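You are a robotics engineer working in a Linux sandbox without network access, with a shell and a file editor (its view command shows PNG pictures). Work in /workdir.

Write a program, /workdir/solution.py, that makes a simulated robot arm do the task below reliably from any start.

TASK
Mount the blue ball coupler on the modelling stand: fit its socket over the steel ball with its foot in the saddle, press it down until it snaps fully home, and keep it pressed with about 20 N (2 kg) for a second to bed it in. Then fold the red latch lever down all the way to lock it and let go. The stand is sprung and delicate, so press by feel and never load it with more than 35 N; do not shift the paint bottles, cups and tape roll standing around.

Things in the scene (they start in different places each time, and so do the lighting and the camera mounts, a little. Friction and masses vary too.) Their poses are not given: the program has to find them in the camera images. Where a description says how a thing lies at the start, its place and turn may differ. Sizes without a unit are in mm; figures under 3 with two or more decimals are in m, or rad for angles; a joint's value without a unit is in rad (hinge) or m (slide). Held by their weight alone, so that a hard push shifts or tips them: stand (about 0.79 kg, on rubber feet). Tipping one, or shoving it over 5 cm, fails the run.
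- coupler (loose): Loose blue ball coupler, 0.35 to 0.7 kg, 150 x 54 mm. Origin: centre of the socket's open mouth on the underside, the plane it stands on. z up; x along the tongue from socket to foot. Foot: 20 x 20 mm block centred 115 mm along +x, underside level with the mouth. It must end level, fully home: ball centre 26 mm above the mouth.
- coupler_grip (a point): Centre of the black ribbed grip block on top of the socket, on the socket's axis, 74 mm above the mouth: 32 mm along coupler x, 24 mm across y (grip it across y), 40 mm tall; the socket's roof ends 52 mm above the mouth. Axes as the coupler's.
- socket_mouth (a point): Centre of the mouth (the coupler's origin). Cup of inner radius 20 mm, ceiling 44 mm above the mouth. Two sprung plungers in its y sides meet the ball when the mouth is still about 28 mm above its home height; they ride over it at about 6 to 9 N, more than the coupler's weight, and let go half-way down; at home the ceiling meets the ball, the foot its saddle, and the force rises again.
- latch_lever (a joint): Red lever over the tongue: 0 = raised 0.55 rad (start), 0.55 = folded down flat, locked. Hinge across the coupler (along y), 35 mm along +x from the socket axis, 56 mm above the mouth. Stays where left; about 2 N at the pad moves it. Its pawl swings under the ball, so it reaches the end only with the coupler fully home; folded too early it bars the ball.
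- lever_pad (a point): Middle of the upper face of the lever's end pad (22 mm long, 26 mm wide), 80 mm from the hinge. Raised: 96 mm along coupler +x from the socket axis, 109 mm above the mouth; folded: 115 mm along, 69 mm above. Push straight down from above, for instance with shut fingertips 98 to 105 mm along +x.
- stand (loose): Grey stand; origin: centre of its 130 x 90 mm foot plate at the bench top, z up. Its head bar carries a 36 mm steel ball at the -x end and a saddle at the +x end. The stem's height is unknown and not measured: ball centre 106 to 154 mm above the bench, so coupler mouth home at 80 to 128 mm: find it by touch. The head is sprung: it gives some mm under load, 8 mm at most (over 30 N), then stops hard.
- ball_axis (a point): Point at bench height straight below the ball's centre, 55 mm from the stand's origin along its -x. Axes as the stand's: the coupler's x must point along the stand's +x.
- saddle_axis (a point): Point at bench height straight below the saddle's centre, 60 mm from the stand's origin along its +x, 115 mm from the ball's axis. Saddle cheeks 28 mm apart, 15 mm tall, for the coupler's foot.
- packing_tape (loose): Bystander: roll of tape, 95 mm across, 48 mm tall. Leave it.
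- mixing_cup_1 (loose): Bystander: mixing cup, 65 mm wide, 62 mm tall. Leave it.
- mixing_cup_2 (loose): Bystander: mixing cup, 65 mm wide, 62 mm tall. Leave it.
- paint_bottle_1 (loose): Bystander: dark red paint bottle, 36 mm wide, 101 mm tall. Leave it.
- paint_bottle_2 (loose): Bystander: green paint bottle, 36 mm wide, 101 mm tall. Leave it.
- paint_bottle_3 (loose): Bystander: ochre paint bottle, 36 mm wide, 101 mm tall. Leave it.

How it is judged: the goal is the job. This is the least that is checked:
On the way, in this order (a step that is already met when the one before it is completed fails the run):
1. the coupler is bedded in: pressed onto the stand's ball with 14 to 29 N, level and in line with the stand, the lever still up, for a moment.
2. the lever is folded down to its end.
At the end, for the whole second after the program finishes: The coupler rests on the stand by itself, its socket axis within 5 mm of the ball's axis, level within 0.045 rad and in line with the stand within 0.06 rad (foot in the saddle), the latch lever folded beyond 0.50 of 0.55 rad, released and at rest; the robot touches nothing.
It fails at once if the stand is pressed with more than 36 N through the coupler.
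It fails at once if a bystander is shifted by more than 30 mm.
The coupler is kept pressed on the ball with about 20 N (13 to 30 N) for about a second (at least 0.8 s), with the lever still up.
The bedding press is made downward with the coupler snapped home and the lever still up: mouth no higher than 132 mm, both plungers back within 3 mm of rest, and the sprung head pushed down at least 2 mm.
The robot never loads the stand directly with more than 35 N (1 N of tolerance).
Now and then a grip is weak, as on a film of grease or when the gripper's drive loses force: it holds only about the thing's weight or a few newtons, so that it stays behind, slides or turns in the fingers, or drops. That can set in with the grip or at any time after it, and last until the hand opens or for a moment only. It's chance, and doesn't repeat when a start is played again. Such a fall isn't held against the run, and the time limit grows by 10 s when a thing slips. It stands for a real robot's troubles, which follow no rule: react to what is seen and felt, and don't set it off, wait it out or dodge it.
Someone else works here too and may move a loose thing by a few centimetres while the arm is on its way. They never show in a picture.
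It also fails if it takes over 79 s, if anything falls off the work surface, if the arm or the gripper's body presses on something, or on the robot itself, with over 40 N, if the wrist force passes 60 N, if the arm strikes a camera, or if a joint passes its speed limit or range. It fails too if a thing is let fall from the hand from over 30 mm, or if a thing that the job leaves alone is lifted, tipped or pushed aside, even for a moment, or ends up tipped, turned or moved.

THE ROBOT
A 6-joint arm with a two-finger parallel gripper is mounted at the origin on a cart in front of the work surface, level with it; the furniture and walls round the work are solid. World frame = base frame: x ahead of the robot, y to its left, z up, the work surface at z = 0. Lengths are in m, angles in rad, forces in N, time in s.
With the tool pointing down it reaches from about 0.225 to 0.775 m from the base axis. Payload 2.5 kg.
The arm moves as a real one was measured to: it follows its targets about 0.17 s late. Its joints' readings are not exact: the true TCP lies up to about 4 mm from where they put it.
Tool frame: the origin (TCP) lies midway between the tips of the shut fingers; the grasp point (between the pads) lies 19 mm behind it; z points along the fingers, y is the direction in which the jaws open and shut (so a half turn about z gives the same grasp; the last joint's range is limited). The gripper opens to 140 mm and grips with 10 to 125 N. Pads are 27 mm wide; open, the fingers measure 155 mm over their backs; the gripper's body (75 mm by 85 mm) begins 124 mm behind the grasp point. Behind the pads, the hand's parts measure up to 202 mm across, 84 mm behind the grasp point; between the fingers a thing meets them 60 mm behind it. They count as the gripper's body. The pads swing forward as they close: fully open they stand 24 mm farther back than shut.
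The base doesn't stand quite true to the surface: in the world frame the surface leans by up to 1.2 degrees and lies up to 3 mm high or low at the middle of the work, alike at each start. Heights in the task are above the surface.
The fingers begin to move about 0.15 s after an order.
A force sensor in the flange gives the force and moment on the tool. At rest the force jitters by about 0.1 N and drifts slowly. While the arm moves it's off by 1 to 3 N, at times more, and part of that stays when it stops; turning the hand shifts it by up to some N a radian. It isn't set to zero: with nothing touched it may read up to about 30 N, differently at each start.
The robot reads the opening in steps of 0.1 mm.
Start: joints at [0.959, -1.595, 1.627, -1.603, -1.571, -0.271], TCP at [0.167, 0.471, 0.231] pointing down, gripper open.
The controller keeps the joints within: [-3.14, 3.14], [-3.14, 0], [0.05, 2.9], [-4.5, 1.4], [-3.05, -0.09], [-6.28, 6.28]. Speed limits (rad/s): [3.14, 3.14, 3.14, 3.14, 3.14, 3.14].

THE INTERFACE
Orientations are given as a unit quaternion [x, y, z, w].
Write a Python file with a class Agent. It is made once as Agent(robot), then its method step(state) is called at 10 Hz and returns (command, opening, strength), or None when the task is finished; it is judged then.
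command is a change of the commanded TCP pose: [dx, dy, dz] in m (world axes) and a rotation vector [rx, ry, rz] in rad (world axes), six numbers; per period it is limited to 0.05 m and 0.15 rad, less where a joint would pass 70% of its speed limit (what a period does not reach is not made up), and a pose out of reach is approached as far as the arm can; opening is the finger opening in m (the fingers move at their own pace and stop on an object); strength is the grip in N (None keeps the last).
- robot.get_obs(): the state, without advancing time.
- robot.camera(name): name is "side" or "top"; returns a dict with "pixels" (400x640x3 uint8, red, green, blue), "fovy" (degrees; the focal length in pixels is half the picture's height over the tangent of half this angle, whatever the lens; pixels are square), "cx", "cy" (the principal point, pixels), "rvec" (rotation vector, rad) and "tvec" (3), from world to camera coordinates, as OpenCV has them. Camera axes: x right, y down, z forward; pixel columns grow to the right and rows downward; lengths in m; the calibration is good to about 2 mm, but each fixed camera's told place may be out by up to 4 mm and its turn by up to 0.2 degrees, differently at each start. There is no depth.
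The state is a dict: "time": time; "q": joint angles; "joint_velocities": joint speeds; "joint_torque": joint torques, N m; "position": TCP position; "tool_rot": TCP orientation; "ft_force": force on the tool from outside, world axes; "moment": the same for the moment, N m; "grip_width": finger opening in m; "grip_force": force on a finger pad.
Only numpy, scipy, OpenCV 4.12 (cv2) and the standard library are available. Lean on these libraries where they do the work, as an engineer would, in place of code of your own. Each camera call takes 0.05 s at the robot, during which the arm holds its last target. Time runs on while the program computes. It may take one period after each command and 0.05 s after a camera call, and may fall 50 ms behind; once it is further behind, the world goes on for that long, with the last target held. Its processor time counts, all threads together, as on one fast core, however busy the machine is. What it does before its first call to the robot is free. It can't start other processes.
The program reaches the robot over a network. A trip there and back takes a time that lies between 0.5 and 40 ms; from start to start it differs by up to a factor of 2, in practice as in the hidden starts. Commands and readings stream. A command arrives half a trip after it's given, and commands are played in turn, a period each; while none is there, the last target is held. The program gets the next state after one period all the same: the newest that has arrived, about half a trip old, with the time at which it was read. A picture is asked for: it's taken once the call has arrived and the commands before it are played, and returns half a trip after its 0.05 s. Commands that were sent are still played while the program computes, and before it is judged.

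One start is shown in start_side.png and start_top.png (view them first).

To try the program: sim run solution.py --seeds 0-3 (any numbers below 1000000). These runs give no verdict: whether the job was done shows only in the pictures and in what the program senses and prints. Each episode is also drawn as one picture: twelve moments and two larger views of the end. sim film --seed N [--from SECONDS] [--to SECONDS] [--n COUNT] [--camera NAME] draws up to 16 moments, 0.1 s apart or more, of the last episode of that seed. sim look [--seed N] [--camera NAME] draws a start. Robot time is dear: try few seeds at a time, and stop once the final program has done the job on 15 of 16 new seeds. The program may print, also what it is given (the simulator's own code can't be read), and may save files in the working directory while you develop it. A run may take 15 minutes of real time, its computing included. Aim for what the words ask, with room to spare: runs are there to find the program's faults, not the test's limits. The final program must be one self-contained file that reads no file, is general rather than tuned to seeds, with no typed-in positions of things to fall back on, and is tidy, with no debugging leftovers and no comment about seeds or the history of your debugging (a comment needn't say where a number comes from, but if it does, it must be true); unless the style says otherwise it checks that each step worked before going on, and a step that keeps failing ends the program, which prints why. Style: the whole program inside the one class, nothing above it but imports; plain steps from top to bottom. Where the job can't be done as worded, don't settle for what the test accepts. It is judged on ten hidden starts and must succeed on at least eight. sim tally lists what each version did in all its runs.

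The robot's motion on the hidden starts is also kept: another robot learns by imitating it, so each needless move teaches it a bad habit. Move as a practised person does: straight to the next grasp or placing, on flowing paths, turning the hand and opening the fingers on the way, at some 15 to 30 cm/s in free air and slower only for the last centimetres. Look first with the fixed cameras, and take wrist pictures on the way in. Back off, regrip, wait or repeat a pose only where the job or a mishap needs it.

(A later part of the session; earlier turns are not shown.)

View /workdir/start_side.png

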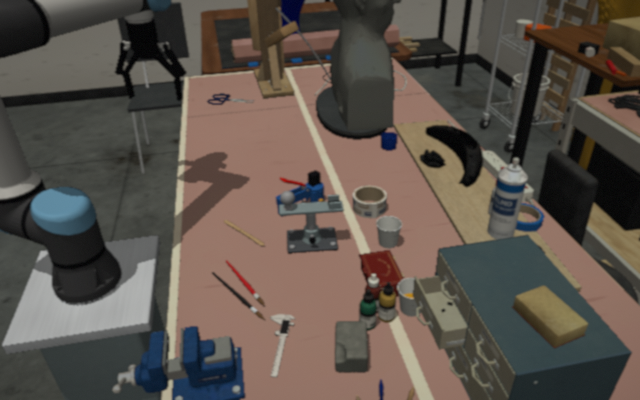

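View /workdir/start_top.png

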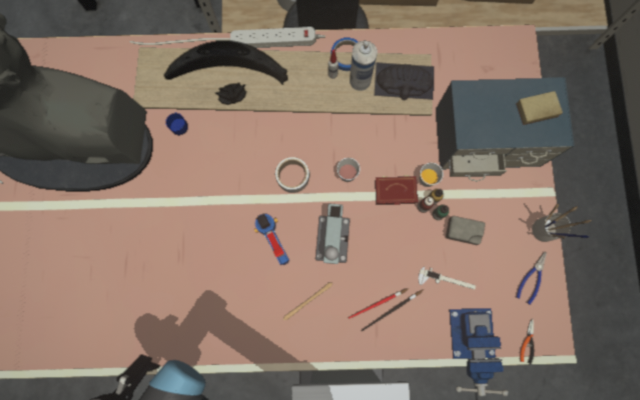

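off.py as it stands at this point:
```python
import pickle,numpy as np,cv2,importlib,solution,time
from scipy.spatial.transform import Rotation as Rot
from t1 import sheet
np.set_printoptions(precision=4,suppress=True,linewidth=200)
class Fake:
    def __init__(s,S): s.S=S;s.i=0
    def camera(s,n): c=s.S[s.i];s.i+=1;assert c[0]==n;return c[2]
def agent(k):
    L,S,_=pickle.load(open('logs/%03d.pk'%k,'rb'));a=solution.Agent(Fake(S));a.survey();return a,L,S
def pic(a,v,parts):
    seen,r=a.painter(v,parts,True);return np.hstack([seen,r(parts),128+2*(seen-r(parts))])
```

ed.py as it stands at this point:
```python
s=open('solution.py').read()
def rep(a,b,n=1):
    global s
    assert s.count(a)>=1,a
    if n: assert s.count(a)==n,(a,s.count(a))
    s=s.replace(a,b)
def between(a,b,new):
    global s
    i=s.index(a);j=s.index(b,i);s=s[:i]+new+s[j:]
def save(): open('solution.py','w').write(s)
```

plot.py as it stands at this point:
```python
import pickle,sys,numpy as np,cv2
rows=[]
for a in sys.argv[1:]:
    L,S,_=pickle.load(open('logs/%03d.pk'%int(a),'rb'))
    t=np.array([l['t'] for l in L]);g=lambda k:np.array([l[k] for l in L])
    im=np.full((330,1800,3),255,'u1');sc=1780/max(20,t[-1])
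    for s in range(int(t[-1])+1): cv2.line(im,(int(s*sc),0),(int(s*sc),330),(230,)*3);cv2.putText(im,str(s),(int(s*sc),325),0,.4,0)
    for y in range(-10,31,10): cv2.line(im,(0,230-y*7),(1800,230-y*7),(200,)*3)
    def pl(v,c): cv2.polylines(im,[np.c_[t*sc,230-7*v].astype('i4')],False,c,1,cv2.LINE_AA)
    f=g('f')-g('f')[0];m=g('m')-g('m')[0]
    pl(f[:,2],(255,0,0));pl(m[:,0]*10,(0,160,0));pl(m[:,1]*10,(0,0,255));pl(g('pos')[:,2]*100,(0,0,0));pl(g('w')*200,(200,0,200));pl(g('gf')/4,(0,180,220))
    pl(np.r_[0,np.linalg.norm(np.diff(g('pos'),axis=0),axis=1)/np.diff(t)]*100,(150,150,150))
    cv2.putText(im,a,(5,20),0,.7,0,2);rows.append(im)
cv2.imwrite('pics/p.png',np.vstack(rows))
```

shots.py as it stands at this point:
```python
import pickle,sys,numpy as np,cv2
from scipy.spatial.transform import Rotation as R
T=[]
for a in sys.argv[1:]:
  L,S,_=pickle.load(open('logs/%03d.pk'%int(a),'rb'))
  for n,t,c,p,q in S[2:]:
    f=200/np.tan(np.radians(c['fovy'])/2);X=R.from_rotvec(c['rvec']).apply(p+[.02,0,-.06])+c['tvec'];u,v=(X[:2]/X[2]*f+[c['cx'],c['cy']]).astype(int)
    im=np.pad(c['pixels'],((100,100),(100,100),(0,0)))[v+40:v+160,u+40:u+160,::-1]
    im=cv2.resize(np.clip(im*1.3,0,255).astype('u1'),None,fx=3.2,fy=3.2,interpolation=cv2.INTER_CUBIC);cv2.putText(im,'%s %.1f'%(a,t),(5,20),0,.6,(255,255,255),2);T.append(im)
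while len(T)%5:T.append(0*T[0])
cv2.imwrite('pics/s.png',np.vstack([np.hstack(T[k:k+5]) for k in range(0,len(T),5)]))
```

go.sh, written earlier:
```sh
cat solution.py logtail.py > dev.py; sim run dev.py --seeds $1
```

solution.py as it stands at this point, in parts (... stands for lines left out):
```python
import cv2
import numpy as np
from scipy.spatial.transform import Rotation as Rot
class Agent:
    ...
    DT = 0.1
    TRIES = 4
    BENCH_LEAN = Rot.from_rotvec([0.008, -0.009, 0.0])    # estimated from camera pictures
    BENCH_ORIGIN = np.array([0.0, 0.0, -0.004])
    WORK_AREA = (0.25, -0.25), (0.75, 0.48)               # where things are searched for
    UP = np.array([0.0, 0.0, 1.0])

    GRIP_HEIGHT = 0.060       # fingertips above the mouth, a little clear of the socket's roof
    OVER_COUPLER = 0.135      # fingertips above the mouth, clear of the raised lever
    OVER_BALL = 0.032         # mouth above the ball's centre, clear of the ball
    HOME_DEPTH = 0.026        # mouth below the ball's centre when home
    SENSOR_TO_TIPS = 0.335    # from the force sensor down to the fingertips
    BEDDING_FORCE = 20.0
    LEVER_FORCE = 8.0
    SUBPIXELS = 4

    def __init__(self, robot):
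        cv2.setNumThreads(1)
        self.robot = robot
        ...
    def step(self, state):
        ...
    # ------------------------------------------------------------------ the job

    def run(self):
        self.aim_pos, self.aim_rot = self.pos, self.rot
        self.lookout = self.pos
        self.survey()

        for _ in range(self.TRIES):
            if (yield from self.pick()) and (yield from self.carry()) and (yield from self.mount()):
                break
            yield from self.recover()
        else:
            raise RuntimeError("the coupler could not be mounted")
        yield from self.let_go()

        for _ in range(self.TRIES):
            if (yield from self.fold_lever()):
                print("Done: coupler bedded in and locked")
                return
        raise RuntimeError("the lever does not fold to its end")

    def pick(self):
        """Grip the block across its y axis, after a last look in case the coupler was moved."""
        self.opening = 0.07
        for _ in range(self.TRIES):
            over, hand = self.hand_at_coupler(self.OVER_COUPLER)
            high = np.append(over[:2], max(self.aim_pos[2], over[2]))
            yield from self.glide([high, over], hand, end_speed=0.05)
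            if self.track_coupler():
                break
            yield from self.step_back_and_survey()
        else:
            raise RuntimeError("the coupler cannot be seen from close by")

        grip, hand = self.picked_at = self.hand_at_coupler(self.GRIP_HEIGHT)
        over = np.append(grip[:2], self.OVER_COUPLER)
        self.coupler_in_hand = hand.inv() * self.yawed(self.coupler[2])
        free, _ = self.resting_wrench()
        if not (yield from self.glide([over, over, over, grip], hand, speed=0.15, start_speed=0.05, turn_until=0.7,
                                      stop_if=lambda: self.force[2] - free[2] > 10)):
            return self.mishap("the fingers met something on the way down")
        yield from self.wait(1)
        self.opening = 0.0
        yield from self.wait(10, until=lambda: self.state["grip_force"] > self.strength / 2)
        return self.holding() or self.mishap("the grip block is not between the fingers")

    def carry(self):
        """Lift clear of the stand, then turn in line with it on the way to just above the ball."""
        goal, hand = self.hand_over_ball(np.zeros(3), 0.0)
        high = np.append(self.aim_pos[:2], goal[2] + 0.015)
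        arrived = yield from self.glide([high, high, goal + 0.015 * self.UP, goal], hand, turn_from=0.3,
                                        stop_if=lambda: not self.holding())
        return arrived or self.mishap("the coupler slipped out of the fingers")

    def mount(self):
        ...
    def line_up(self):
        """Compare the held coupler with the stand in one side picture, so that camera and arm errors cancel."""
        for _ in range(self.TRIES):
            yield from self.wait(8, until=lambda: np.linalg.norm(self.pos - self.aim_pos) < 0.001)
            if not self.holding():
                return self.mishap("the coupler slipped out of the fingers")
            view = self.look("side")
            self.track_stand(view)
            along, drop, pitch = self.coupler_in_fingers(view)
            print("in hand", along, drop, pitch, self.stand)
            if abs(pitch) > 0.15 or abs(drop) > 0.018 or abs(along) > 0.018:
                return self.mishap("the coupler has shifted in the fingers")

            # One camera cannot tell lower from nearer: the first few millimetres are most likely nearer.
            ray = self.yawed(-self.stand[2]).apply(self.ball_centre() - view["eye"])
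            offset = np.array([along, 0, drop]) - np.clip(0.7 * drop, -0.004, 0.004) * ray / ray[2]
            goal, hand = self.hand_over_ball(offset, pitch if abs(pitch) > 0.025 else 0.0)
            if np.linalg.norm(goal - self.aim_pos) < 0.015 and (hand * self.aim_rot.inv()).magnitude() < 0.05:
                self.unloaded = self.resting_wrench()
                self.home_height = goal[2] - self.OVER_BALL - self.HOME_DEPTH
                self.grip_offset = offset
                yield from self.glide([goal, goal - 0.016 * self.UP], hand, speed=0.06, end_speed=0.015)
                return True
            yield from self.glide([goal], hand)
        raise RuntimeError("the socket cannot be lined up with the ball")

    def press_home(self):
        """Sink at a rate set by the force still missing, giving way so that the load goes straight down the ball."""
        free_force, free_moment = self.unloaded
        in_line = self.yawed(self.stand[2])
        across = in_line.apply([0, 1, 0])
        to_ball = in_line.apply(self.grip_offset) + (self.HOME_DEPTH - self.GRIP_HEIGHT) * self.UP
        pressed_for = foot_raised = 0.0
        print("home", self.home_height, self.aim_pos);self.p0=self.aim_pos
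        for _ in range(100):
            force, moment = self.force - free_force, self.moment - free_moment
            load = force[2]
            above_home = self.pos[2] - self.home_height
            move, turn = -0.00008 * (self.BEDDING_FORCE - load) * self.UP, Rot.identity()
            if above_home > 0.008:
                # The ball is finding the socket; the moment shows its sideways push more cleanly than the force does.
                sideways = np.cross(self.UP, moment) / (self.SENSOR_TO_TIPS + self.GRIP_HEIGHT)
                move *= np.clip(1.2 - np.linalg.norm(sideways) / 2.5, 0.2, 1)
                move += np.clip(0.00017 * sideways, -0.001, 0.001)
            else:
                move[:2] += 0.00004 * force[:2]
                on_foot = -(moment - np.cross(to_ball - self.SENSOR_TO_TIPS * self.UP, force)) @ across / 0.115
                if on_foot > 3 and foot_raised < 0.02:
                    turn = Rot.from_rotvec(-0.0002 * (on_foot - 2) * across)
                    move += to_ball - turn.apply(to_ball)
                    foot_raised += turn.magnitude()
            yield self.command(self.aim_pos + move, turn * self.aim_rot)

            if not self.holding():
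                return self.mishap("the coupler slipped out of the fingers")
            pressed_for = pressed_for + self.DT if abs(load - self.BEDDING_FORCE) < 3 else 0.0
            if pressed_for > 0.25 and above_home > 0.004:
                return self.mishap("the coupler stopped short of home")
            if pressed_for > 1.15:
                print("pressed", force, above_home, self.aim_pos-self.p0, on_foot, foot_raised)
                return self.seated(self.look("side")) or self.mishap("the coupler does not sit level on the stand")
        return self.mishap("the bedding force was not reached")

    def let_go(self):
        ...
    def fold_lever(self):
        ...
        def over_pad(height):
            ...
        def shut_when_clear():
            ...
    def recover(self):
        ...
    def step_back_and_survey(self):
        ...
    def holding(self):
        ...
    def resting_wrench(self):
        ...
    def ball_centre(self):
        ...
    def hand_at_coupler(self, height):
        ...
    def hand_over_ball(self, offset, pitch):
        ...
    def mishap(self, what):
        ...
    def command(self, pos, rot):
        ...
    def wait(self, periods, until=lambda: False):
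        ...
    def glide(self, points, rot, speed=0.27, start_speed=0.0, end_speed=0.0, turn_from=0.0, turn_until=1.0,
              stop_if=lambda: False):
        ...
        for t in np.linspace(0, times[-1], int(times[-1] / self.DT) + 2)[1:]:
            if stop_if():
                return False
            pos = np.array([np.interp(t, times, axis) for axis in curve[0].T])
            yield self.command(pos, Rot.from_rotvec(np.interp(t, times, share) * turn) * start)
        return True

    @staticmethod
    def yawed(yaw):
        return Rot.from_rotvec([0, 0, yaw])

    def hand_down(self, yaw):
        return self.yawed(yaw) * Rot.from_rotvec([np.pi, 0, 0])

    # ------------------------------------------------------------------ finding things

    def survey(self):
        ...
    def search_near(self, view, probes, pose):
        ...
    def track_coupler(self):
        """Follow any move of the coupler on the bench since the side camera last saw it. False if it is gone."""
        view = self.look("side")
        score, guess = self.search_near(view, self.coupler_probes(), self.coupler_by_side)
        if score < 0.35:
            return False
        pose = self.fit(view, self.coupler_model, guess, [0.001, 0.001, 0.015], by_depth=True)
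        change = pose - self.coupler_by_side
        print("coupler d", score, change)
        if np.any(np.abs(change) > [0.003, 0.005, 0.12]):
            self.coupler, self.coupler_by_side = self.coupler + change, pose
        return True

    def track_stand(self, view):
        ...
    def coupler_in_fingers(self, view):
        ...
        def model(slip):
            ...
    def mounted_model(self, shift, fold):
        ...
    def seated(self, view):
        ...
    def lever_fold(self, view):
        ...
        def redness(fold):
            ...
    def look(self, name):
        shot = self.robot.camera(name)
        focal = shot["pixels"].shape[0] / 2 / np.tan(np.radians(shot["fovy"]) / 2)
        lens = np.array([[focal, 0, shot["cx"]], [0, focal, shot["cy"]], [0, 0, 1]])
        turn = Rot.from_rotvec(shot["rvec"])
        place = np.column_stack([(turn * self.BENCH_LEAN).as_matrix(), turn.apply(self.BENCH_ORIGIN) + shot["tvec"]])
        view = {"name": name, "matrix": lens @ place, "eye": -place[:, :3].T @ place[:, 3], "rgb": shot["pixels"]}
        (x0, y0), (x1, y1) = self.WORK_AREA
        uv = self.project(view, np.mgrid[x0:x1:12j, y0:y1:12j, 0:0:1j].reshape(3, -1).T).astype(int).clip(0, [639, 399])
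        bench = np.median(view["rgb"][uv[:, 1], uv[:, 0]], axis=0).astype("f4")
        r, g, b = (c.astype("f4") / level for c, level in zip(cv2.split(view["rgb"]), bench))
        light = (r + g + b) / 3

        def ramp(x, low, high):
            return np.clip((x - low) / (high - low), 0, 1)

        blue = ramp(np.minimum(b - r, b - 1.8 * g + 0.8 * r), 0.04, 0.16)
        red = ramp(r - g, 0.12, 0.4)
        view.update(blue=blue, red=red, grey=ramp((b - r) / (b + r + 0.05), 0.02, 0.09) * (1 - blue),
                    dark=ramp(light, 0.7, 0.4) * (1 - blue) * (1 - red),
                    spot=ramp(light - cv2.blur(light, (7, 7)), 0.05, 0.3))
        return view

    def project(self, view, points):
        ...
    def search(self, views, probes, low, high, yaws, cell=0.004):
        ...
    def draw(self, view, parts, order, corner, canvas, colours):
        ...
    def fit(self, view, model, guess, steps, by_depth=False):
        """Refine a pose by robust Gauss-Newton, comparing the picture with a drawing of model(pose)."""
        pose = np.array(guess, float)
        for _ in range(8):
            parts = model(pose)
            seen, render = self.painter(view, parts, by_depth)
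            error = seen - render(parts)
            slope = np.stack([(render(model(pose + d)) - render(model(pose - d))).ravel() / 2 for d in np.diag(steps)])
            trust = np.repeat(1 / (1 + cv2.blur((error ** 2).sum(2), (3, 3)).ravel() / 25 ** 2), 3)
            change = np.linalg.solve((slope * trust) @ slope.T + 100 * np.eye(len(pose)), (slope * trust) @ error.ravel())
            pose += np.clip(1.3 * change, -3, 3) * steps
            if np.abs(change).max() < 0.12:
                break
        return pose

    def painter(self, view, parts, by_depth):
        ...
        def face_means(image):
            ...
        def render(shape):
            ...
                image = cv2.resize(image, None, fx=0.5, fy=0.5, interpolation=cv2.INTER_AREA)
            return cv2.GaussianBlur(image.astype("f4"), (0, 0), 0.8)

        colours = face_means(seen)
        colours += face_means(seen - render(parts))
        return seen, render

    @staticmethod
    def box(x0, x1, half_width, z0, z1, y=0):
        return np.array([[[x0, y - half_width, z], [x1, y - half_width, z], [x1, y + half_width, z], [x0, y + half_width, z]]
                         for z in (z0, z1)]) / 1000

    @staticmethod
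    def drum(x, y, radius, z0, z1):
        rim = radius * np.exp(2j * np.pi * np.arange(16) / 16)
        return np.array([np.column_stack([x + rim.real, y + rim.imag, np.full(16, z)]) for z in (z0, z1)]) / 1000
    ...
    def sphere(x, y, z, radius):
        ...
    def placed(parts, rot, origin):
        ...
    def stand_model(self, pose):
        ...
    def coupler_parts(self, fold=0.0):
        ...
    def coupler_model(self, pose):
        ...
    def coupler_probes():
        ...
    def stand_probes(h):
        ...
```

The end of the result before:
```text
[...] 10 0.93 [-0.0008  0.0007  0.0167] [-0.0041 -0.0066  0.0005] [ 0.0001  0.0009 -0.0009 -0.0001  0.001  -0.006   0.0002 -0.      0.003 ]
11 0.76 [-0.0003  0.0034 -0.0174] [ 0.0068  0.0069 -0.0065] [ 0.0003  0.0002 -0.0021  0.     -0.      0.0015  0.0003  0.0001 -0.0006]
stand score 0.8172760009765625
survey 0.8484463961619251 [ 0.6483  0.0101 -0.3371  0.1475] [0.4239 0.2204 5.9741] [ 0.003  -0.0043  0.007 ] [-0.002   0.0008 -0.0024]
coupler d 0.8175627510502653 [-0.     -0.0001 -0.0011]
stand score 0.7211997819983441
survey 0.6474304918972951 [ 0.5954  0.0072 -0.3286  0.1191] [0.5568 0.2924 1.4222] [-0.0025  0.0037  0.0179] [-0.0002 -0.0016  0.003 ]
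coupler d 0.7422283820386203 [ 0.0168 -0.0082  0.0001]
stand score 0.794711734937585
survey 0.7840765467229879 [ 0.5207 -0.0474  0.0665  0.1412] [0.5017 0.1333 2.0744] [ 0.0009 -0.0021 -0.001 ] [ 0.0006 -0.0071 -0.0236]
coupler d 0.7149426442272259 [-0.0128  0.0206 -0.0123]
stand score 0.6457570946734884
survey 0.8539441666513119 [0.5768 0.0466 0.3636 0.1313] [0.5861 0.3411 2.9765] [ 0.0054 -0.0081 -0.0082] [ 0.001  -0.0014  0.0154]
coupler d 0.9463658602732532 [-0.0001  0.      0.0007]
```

```bash
cd /workdir; cat > t5.py <<'E'
from off import *
import io,contextlib
A=[]
for i in range(12):
    d=np.load(f'data/g{i}.npz');S=[(n,0,{k:d[n+'_'+k] for k in('pixels','fovy','cx','cy','rvec','tvec')}) for n in('top','side','side')]
    a=solution.Agent(Fake(S))
    with contextlib.redirect_stdout(io.StringIO()): a.survey()
    A.append((a,a.look('side')))
def P(r,z0,z1,zg,zt,zf):
    return ([("red", 1.5, (x, 0, z)) for x, z in ((44, 71), (61, 81), (78, 92), (92, 102), (102, 109))]
                + [("dark", 1, (x, y, zg)) for x,y in ((-11,-8),(11,8),(-11,8),(11,-8))]
                + [("blue", 1, (r * np.cos(a), r * np.sin(a), z)) for a in np.arange(6) * np.pi / 3 for z in (z0, z1)]
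                + [("blue", 1, (x, y, zt)) for x,y in ((50,11), (75,-11), (100,11), (118,-11))] + [("blue", 1, (115, 0, zf))])
for pr in [(22,5,45,84,45,6),(22,10,45,88,50,10),(22,14,45,88,52,10),(22,10,48,88,52,10),(22,20,45,88,45,20)]:
    E=np.array([[*(a.search_near(v,P(*pr),a.coupler_by_side+np.random.randn(3)*[.02,.02,.1])[1]-a.coupler_by_side)] for a,v in A for j in range(3)])
    print(pr,E.mean(0),E.min(0),E.max(0),min(a.search_near(v,P(*pr),a.coupler_by_side)[0] for a,v in A))
E
python3 t5.py
```

```text
(22, 5, 45, 84, 45, 6) [0.0008 0.0049 0.007 ] [-0.0029 -0.0079 -0.1457] [0.0061 0.0154 0.1293] 0.6140423155667489
(22, 10, 45, 88, 50, 10) [ 0.0002 -0.0003  0.0231] [-0.0041 -0.0177 -0.1988] [0.0079 0.0111 0.2293] 0.6009196900484854
(22, 14, 45, 88, 52, 10) [ 0.0001 -0.0002  0.0309] [-0.0041 -0.0172 -0.0972] [0.0077 0.0115 0.2326] 0.6069288421095463
(22, 10, 48, 88, 52, 10) [-0.0001  0.0004 -0.0006] [-0.0032 -0.015  -0.161 ] [0.0056 0.0119 0.1414] 0.6147037305329975
(22, 20, 45, 88, 45, 20) [-0.0003  0.0005  0.0076] [-0.0038 -0.0119 -0.2039] [0.0027 0.0132 0.135 ] 0.6051338597347862
```

```bash
cd /workdir; cat > e2.py <<'E'
from ed import *
between('        return ([("red"','\n\n    @staticmethod\n    def stand_probes','''        return ([("red", 1.5, (x, 0, z)) for x, z in ((44, 71), (61, 81), (78, 92), (92, 102), (102, 109))]
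                + [("dark", 1, (x, y, 88)) for x in (-11, 11) for y in (-8, 8)]
                + [("blue", 1, (22 * np.cos(a), 22 * np.sin(a), z)) for a in np.arange(6) * np.pi / 3 for z in (10, 48)]
                + [("blue", 1, (x, y, 52)) for x, y in ((50, 11), (75, -11), (100, 11), (118, -11))]
                + [("blue", 1, (115, 0, 10))])''')
rep('for _ in range(8):\n            parts','for _ in range(14):\n            parts')
save()
E
python3 e2.py; sed -n '1,8p' t5.py > t6.py; cat >> t6.py <<'E'
for a,v in A:
    print(np.array([(a.fit(v,a.coupler_model,a.coupler_by_side+d,[.001,.001,.015],True)-a.coupler_by_side)[1]*1000 for d in ([0,.016,.15],[0,-.016,.15],[.004,.016,-.15],[.004,-.016,-.15],[0,.022,0],[0,-.022,0])]).round(1))
E
python3 t6.py; sh go.sh 2,5,6,7,8,9
```

```text
[ 2.  -2.7 -0.7 -0.3  0.9 -0. ]
[-0.2 -0.1 -0.3 -0.2 -0.1 -0.2]
[ -0.   -2.1   0.6 -12.4   0.4  -3.6]
[  0.7 -15.7   6.2  -0.2  -0.4  -0.1]
[ 0.1  0.1  2.8 -1.6 19.  -1. ]
[ -1.    0.   -0.1   0.3  16.3 -11.1]
[ -1.1  -0.6   0.1  -3.7  23.7 -10. ]
[-0.3 -3.6  0.9 -1.9  2.9 -0.7]
[ 0.1 -0.9  1.1 -0.2  0.2  0.1]
[ -0.5  -0.8  -0.   -2.5  28.1 -11.3]
[ 1.3  0.1 -0.   0.5  0.4  0.1]
[ 0.7  0.2  0.6  0.2  0.5 -0.1]
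seed 2: ran (18.13 s, 0.23 s of it while the program computed)
  peaks (forces smoothed over 0.04 s; joint_speed as a share of its limit): {'wrist_N': 15.58, 'joint_speed': 0.33}; upsets: ['coupler was moved 19 mm at 2.0 s']
  printed:
    stand score 0.7211997819983441
    survey 0.7077354966548451 [ 0.5954  0.0072 -0.3286  0.1191] [0.5568 0.2924 1.4208] [-0.0025  0.0037  0.0179] [-0.0003 -0.002   0.0057]
    coupler d 0.7571583798057154 [ 0.0166 -0.0088 -0.0033]
    stand d 0.7564207989236583 [0.0001 0.     0.0125]
    in hand 0.0028406811459546354 -0.0017048267080612943 0.03909993356543994 [ 0.5954  0.0072 -0.3286  0.1191]
    home 0.1534972866303551 [0.5409 0.0276 0.1955]
    pressed [-0.2011  0.1632 19.719 ] -0.005152668904070762 [-0.0047 -0.0011 -0.0485] -1.2531735933019221 0.0
    seated -0.002146591859337222 -0.006882160944816112 -0.0143754190160617 -0.011654775412422831
    stand d 0.653921541960343 [-0.0002 -0.0008  0.0123]
    lever 9.35936170733546 0.06557034426301675 0.5266394316590887
    seated -0.002127686879727617 -0.002948559518882823 -0.0002537940383004109 0.5266394316590887
    Done: coupler bedded in and locked
    log /workdir/logs/008.pk
seed 5: ran (18.34 s, 0.18 s of it while the program computed)
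  peaks (forces smoothed over 0.04 s; joint_speed as a share of its limit): {'wrist_N': 14.68, 'joint_speed': 0.46}
  printed:
    stand score 0.7937205770741338
    survey 0.8672394334224233 [ 0.5806  0.1107 -0.1724  0.1079] [0.5055 0.31   3.2794] [-0.0005  0.0036  0.0052] [-0.0008  0.0012  0.0137]
    coupler d 0.7598262586091694 [ 0.0005 -0.001   0.001 ]
    stand d 0.7541994841202445 [0.     0.0001 0.0007]
    in hand 0.001124342086361562 -0.0023474833924772426 0.007950298384863804 [ 0.5806  0.1107 -0.1724  0.1079]
    home 0.14264789633213806 [0.5256 0.123  0.1846]
    pressed [-0.1006  0.0008 19.5311] -0.005734161878137661 [-0.0043  0.0011 -0.0492] 2.4725079256823683 0.010701932280379033
    seated -0.0027439905618330306 -0.0050867674298476755 -0.0022442936026213544 -0.010698776924543496
    stand d 0.6308402600495712 [-0.0009 -0.0019 -0.0026]
    lever 9.03269870166438 0.06573598828266551 0.553120749503636
    seated -0.002075334456439672 -0.0022534410242266217 -0.002075619760537103 0.553120749503636
    Done: coupler bedded in and locked
    log /workdir/logs/006.pk
seed 6: ran (17.14 s, 0.12 s of it while the program computed)
  peaks (forces smoothed over 0.04 s; joint_speed as a share of its limit): {'wrist_N': 16.53, 'joint_speed': 0.33}
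  printed:
    stand score 0.8131969286047894
    survey 0.8018043919613487 [ 0.5269 -0.026  -0.099   0.1379] [0.5389 0.246  6.1184] [0.0021 0.0038 0.0014] [ 0.0022  0.0002 -0.0128]
    coupler d 0.8545951174016584 [-0.      0.0001 -0.0009]
    stand d 0.8333010466202445 [-0.0001 -0.0002  0.0028]
    in hand 0.0004094477992340262 -0.002213034161893261 0.005596486179715286 [ 0.5269 -0.026  -0.099   0.1379]
    home 0.1725825620705004 [ 0.472  -0.0182  0.2146]
    pressed [ 0.0105  0.0579 19.2686] -0.005827583025992983 [-0.0019  0.0005 -0.0492] 3.063128086719275 0.008613660177978344
    seated 0.0006986485782058624 -0.006127250882577865 -0.012135855156497448 0.00018491111098282173
    stand d 0.6874811752982761 [-0.0004 -0.0003 -0.0005]
    lever 8.267696020790257 0.06638088732128156 0.5408295052561225
    seated 0.000923281051513048 -0.002139017696259303 -0.005094204934719573 0.5408295052561225
    Done: coupler bedded in and locked
    log /workdir/logs/005.pk
seed 7: ran (19.0 s, 0.14 s of it while the program computed)
  peaks (forces smoothed over 0.04 s; joint_speed as a share of its limit): {'wrist_N': 16.22, 'joint_speed': 0.46}
  printed:
    stand score 0.81054339201554
    survey 0.7312621401067365 [ 0.5323  0.0219 -0.218   0.1442] [0.6074 0.179  3.4987] [-0.004  -0.0005  0.0013] [ 0.0017 -0.0008  0.0084]
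    coupler d 0.4045725705330832 [ 0.0002 -0.0007 -0.0078]
    stand d 0.7220428300940472 [-0.0003 -0.0003  0.0075]
    in hand -0.0007734595092703237 -0.0014274029486505383 0.017594591875061974 [ 0.5323  0.0219 -0.218   0.1442]
    home 0.17859954826381186 [0.4795 0.0353 0.2206]
    pressed [-0.3729  0.5903 19.5758] -0.006706899723952803 [-0.0012  0.0028 -0.05  ] 3.5772954072492786 0.011222553883644558
    seated 0.0008778996331544109 -0.006269740812379382 -0.008749125188109065 -0.02590907410915613
    stand d 0.6209065810493801 [-0.0008 -0.0014  0.0061]
    lever 9.154680769775299 0.06467619693588314 0.5290304992098463
    seated 0.0008789892857056845 -0.0034654448815627094 -0.007161737181843458 0.5290304992098463
    Done: coupler bedded in and locked
    log /workdir/logs/007.pk
seed 8: ran (18.3 s, 0.14 s of it while the program computed)
  peaks (forces smoothed over 0.04 s; joint_speed as a share of its limit): {'wrist_N': 14.83, 'joint_speed': 0.54}; upsets: ['coupler was moved 16 mm at 2.0 s']
  printed:
    stand score 0.8194664664890455
    survey 0.733381706371642 [ 0.5385 -0.0311  0.2304  0.1117] [0.4846 0.2363 4.7979] [ 0.0021 -0.0072 -0.0006] [ 0.0002 -0.0023 -0.0102]
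    coupler d 0.7121818274782415 [0.009  0.0137 0.0144]
    stand d 0.8028052786122197 [ 0.0001 -0.0003  0.0047]
    in hand -0.0051015443895085525 -0.005226013126789436 0.012780003482015564 [ 0.5385 -0.0311  0.2304  0.1117]
    home 0.14725695984597933 [ 0.4903 -0.0376  0.1893]
    pressed [-0.2309 -0.2817 19.7025] -0.007839529845201143 [-0.0038  0.0022 -0.0512] 4.700230081543743 0.012216984221506213
    seated -0.0024896686031234145 -0.004833903658485611 0.01073307615447381 -0.022632255664375264
    stand d 0.6588391428408416 [-0.     -0.0009 -0.0085]
    lever 8.285746382470851 0.06456777684441889 0.5519648876807124
    seated -0.002271260899948929 -0.00244351205319993 0.0014215192970851952 0.5519648876807124
    Done: coupler bedded in and locked
    log /workdir/logs/009.pk
seed 9: ran (18.1 s, 0.2 s of it while the program computed)
  peaks (forces smoothed over 0.04 s; joint_speed as a share of its limit): {'wrist_N': 15.16, 'joint_speed': 0.39}; upsets: ['coupler was moved 22 mm at 2.4 s']
  printed:
    stand score 0.672732519066852
    survey 0.7866510090075041 [ 0.5002 -0.1045  0.2214  0.1066] [0.6117 0.2445 2.2245] [-0.009  -0.0007  0.0053] [-0.0005  0.0012  0.0064]
    coupler d 0.8121122393691749 [-0.0199 -0.0118 -0.0104]
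    stand d 0.7930368340533712 [0.     0.0002 0.0067]
    in hand 0.0035683043298500275 -0.002552133212317193 -0.0018772157279621276 [ 0.5002 -0.1045  0.2214  0.1066]
    home 0.14132359103425568 [ 0.4432 -0.1151  0.1833]
    pressed [ 0.0822 -0.1461 19.2679] -0.006212083950480035 [-0.0012  0.0009 -0.0494] 3.5374427050437647 0.009165775672559325
    seated 0.000713923373506292 -0.0056646910488912195 -0.01822667384566518 -0.0002950775585704533
    stand d 0.605028774427331 [-0.0002 -0.0004  0.0033]
    lever 9.122657644001018 0.06543511944197629 0.548610600275422
    seated 0.001197603192343203 -0.002336547506165141 -0.01330059165628176 0.548610600275422
    Done: coupler bedded in and locked
    log /workdir/logs/010.pk
seed 2 drawn, picture: /workdir/pics/film_23_2.png
seed 5 drawn, picture: /workdir/pics/film_23_5.png
seed 6 drawn, picture: /workdir/pics/film_23_6.png
seed 7 drawn, picture: /workdir/pics/film_23_7.png
seed 8 drawn, picture: /workdir/pics/film_23_8.png
seed 9 drawn, picture: /workdir/pics/film_23_9.png
6 run
```

```bash
cd /workdir; python3 plot.py 5 6 7 8 9; python3 shots.py 7 8
```

View /workdir/pics/p.png

View /workdir/pics/s.png

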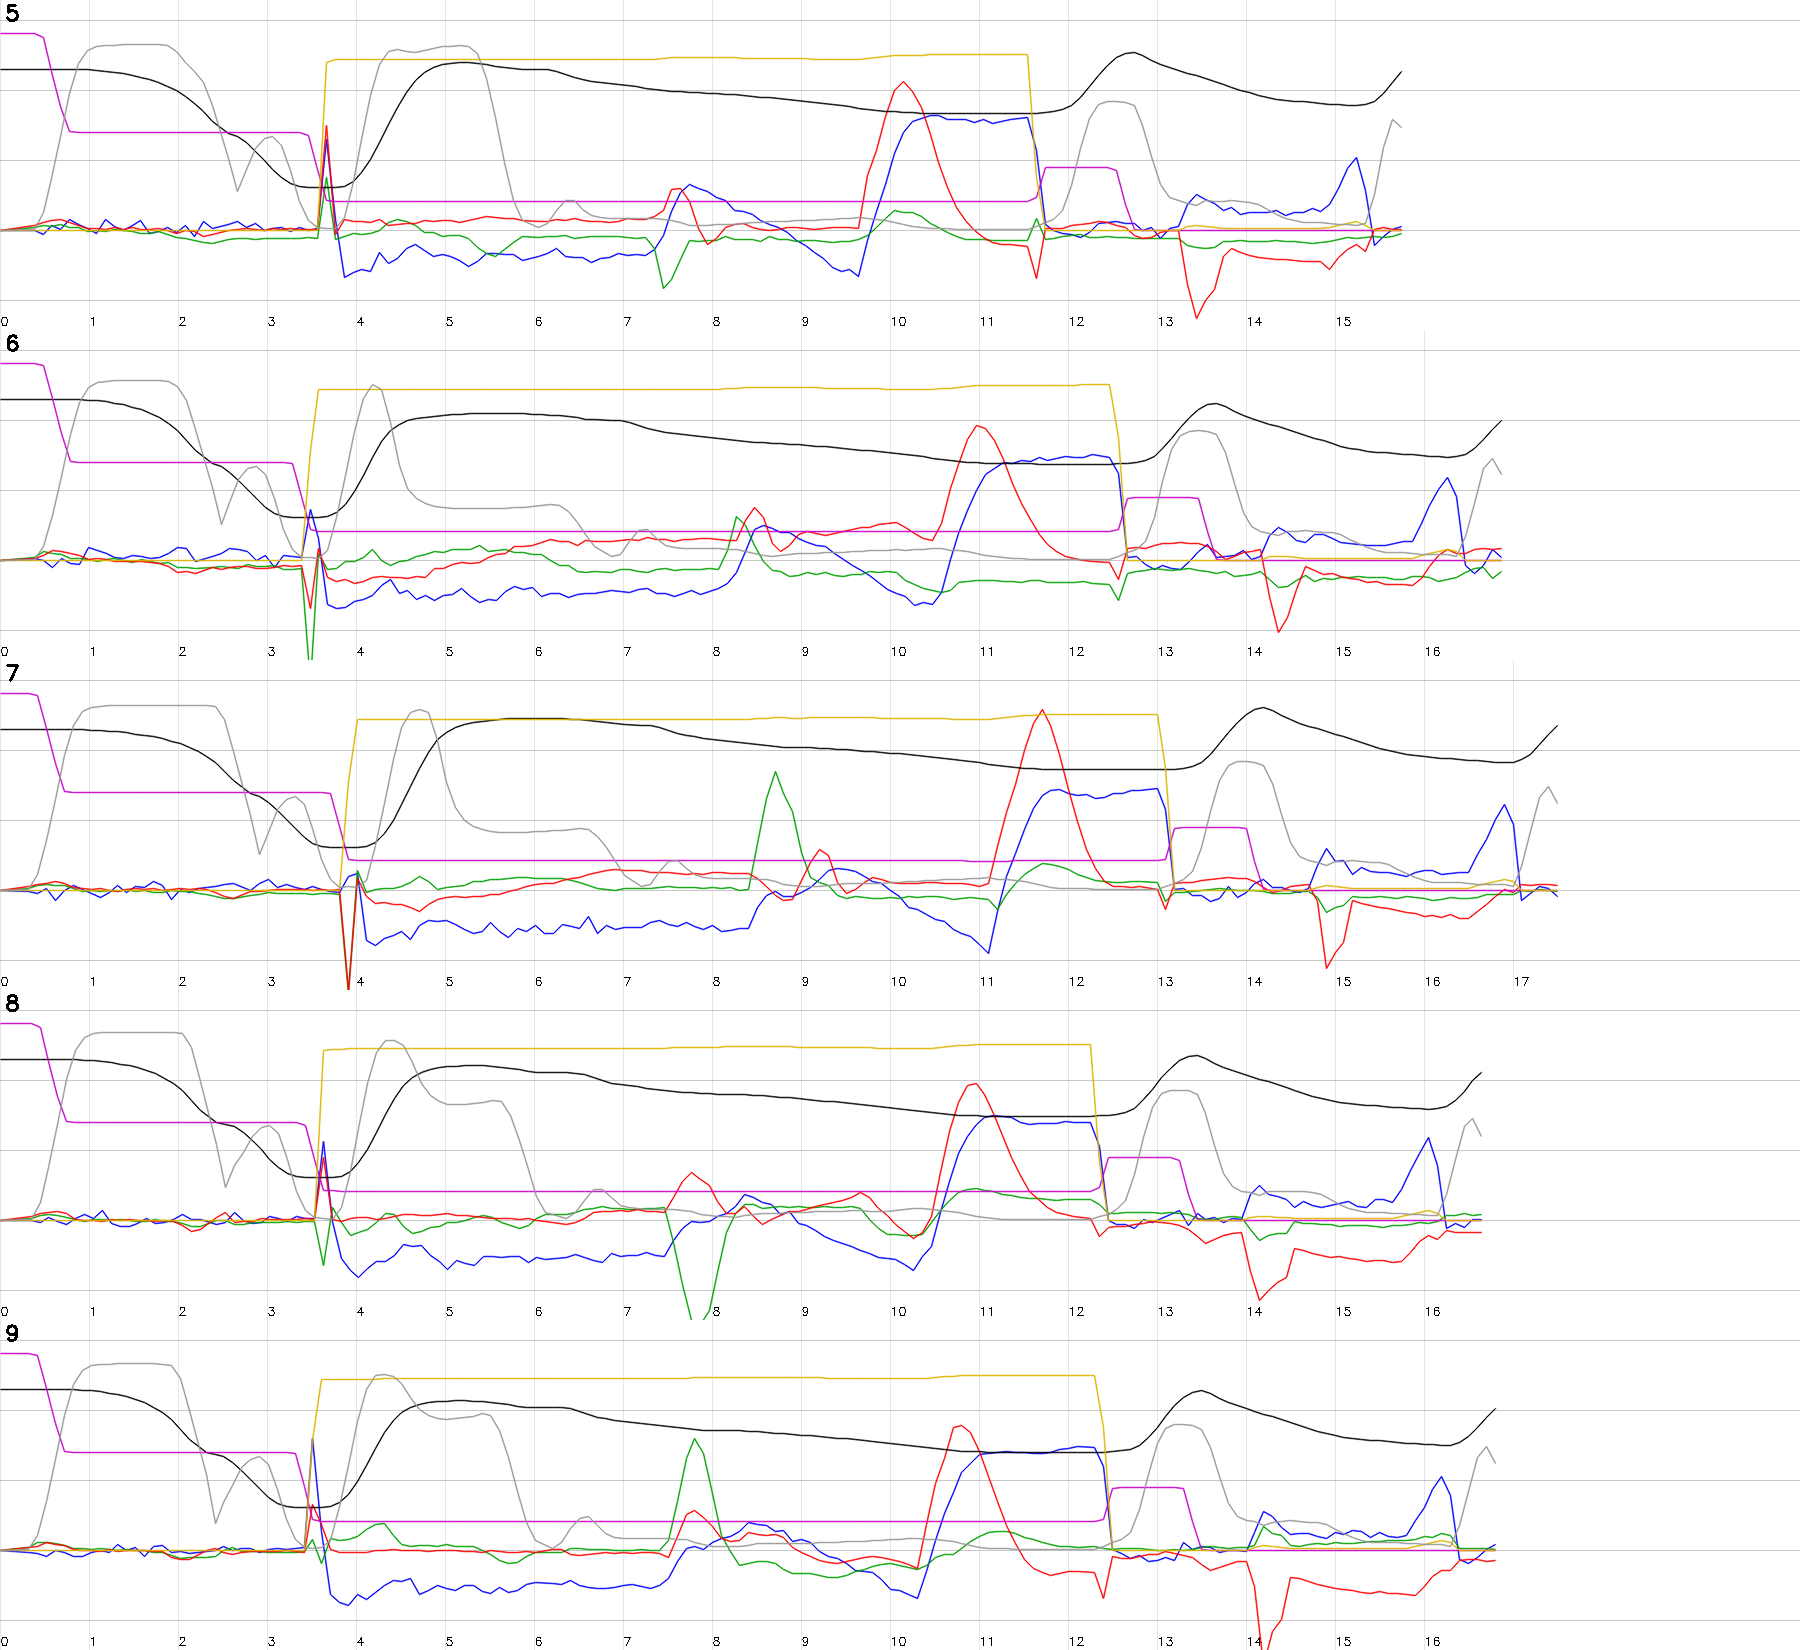

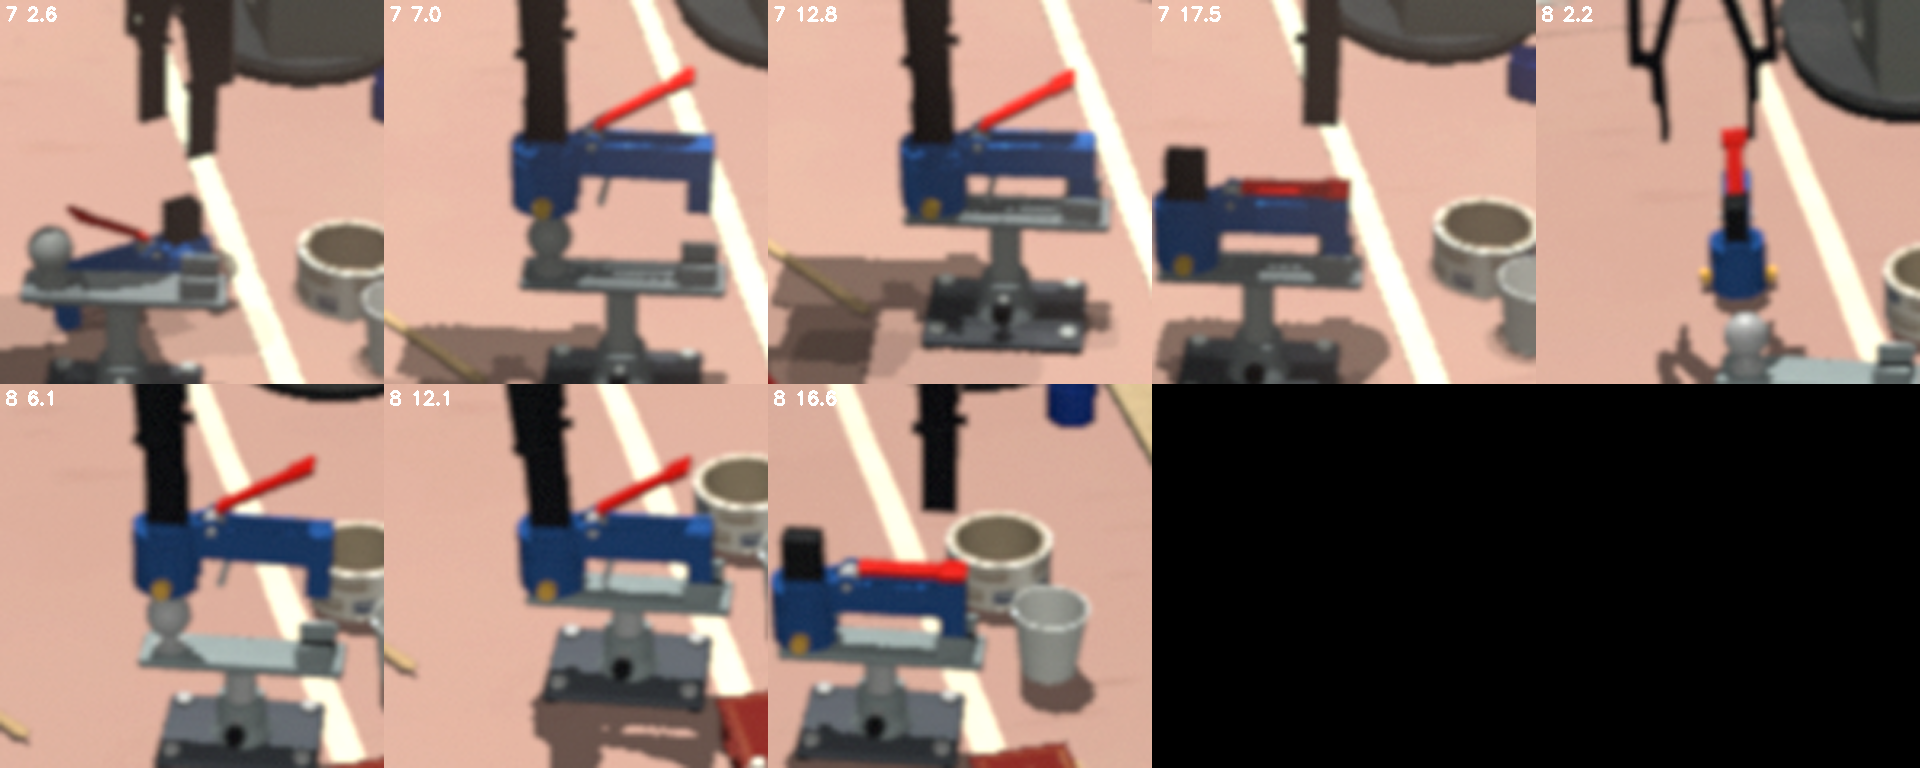

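```bash
cd /workdir; cat > e3.py <<'E'
from ed import *
rep('red = ramp(r - g, 0.12, 0.4)','red = ramp((r - g) / (r + g + 0.1), 0.1, 0.3)')
rep('''        if score < 0.35:
            return False
''','''        if score < 0.28:
            return False

        def misfit(pose):
            parts = self.coupler_model(pose)
            seen, render = self.painter(view, parts, by_depth=True)
            return np.abs(seen - render(parts)).mean()

        # The search is vague along the line of sight, so scan that way before fitting.
        guess = min((guess + [0, dy, 0] for dy in np.linspace(-0.015, 0.015, 7)), key=misfit)
''')
between('        for _ in range(self.TRIES):\n            over, hand','        grip, hand = self.picked_at','''        yield from self.approach_coupler()
        if not self.track_coupler():
            self.mishap("the coupler is out of sight")
            yield from self.step_back_and_survey()
            yield from self.approach_coupler()
            self.track_coupler()

''')
rep('''    def carry(self):''','''    def approach_coupler(self):
        over, hand = self.hand_at_coupler(self.OVER_COUPLER)
        high = np.append(over[:2], max(self.aim_pos[2], over[2]))
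        yield from self.glide([high, over], hand, end_speed=0.05)

    def carry(self):''')
rep('self.hand_over_ball(np.zeros(3), 0.0)','self.hand_over_ball(np.zeros(3), self.USUAL_PITCH)')
rep('''            goal, hand = self.hand_over_ball(offset, pitch if abs(pitch) > 0.025 else 0.0)
''','''            goal, hand = self.hand_over_ball(offset, np.clip(self.USUAL_PITCH, pitch - 0.018, pitch + 0.018))
''')
rep('''    BEDDING_FORCE''','''    USUAL_PITCH = 0.008       # the foot is held this much high, so that the ball takes the load first
    BEDDING_FORCE''')
rep('0.00004 * force[:2]','0.00006 * force[:2]')
save()
E
python3 e3.py; sed -n '1,8p' t5.py > t6.py; cat >> t6.py <<'E'
for k in range(1,11):
    with contextlib.redirect_stdout(io.StringIO()):
        a,L,S=agent(k);v=a.look('side');a.look=lambda n,v=v:v;a.track_coupler()
    A.append((a,v))
for a,v in A:
    a.look=lambda n,v=v:v;ref=a.coupler_by_side.copy();o=[];sn=a.search_near
    sc=sn(v,a.coupler_probes(),ref)[0];gone=sn(v,a.coupler_probes(),np.array([.4,-.1,0]))[0]
    for d in ([0,.016,.15],[0,-.016,.15],[.004,.016,-.15],[.004,-.016,-.15],[0,.008,0],[0,0,0],None,None,None):
        a.coupler_by_side=ref+[.02,0,0]+np.random.randn(3)*[.003,.01,.1]
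        a.search_near=(lambda *x:(1,ref+d)) if d else sn
        with contextlib.redirect_stdout(io.StringIO()): a.track_coupler()
        o.append((a.coupler_by_side-ref)[1]*1000)
    print('%.2f %.2f'%(sc,gone),np.round(o,1))
E
python3 t6.py
```

```text
0.96 0.12 [ 1.7 -0.1 -0.7  0.   0.6 -0.   0.2 -0.3  0.3]
0.78 0.12 [-0.1 -0.2 -0.1 -0.1  0.   0.1 -0.2 -0.1 -0.2]
0.72 0.12 [ 0.6 -0.   9.8  0.1  0.8 -0.1 -0.6  2.1  0.6]
0.75 0.14 [  0.7 -40.6   6.    3.8  -0.2  -0.4   0.4  -0.5  -0.2]
0.86 0.12 [-0.5 -0.6 -1.6 -1.1 -0.  -1.  -0.2 -0.3 -0.1]
0.87 0.11 [ 0.2 -0.1 -0.  -0.2  0.   0.  -0.2 -0.3 -0. ]
0.85 0.14 [ 0.1 -2.1  1.4 -0.1 -0.7 -0.  -0.1 -2.5 -0.1]
0.62 0.14 [-0.2 -0.1  3.  -1.3 -0.2 -0.1 -0.2 -0.  -0.3]
0.82 0.12 [-0.2 -0.1  0.2 -0.2  0.2  0.2  0.1 -0.5 -0. ]
0.76 0.13 [ 0.2  0.1 30.5 -1.  -0.8  0.1 -0.3 -1.8 -0.3]
0.91 0.09 [ 0.7  0.7  1.2 -0.   0.3  0.1  0.1  0.2  0.1]
0.65 0.10 [ 0.2  0.1 30.  -0.2 -0.3 -0.   0.4  0.6  0.4]
0.83 0.11 [-0.1 -0.4 -0.3 -0.  -0.3 -0.4 -0.4 -0.8  0.1]
0.76 0.12 [ 1.1 -0.4  0.5 -0.3  0.2 -0.4  0.4  0.   0.3]
0.72 0.18 [  0.1 -46.4  -3.   -2.7   0.    0.    0.1   0.    0. ]
0.95 0.12 [ 0.5  0.  23.3  0.1 -0.3  0.2 -0.1 -0.2  0.1]
0.85 0.14 [ 0.1 -2.1 -0.  -0.3 -0.7 -0.   0.  -0.7  0. ]
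0.78 0.11 [-0.7 -1.3 18.2 -2.5 -1.4 -1.  -0.8 -1.7 -0.8]
0.49 0.14 [ 0.   0.1 -0.3 -0.8 -0.7  0.1  0.3 -0.1  0.1]
0.76 0.12 [ 1.5  0.1  6.1 -3.3  0.7 -0.2  1.4 -0.3  1.2]
0.72 0.13 [ 0.7  1.  30.4  1.1  1.   0.   0.9  0.5  1.2]
0.84 0.12 [-0.5 -0.2  0.8  0.4 -0.1  0.  -0.2  0.  -0.2]
```

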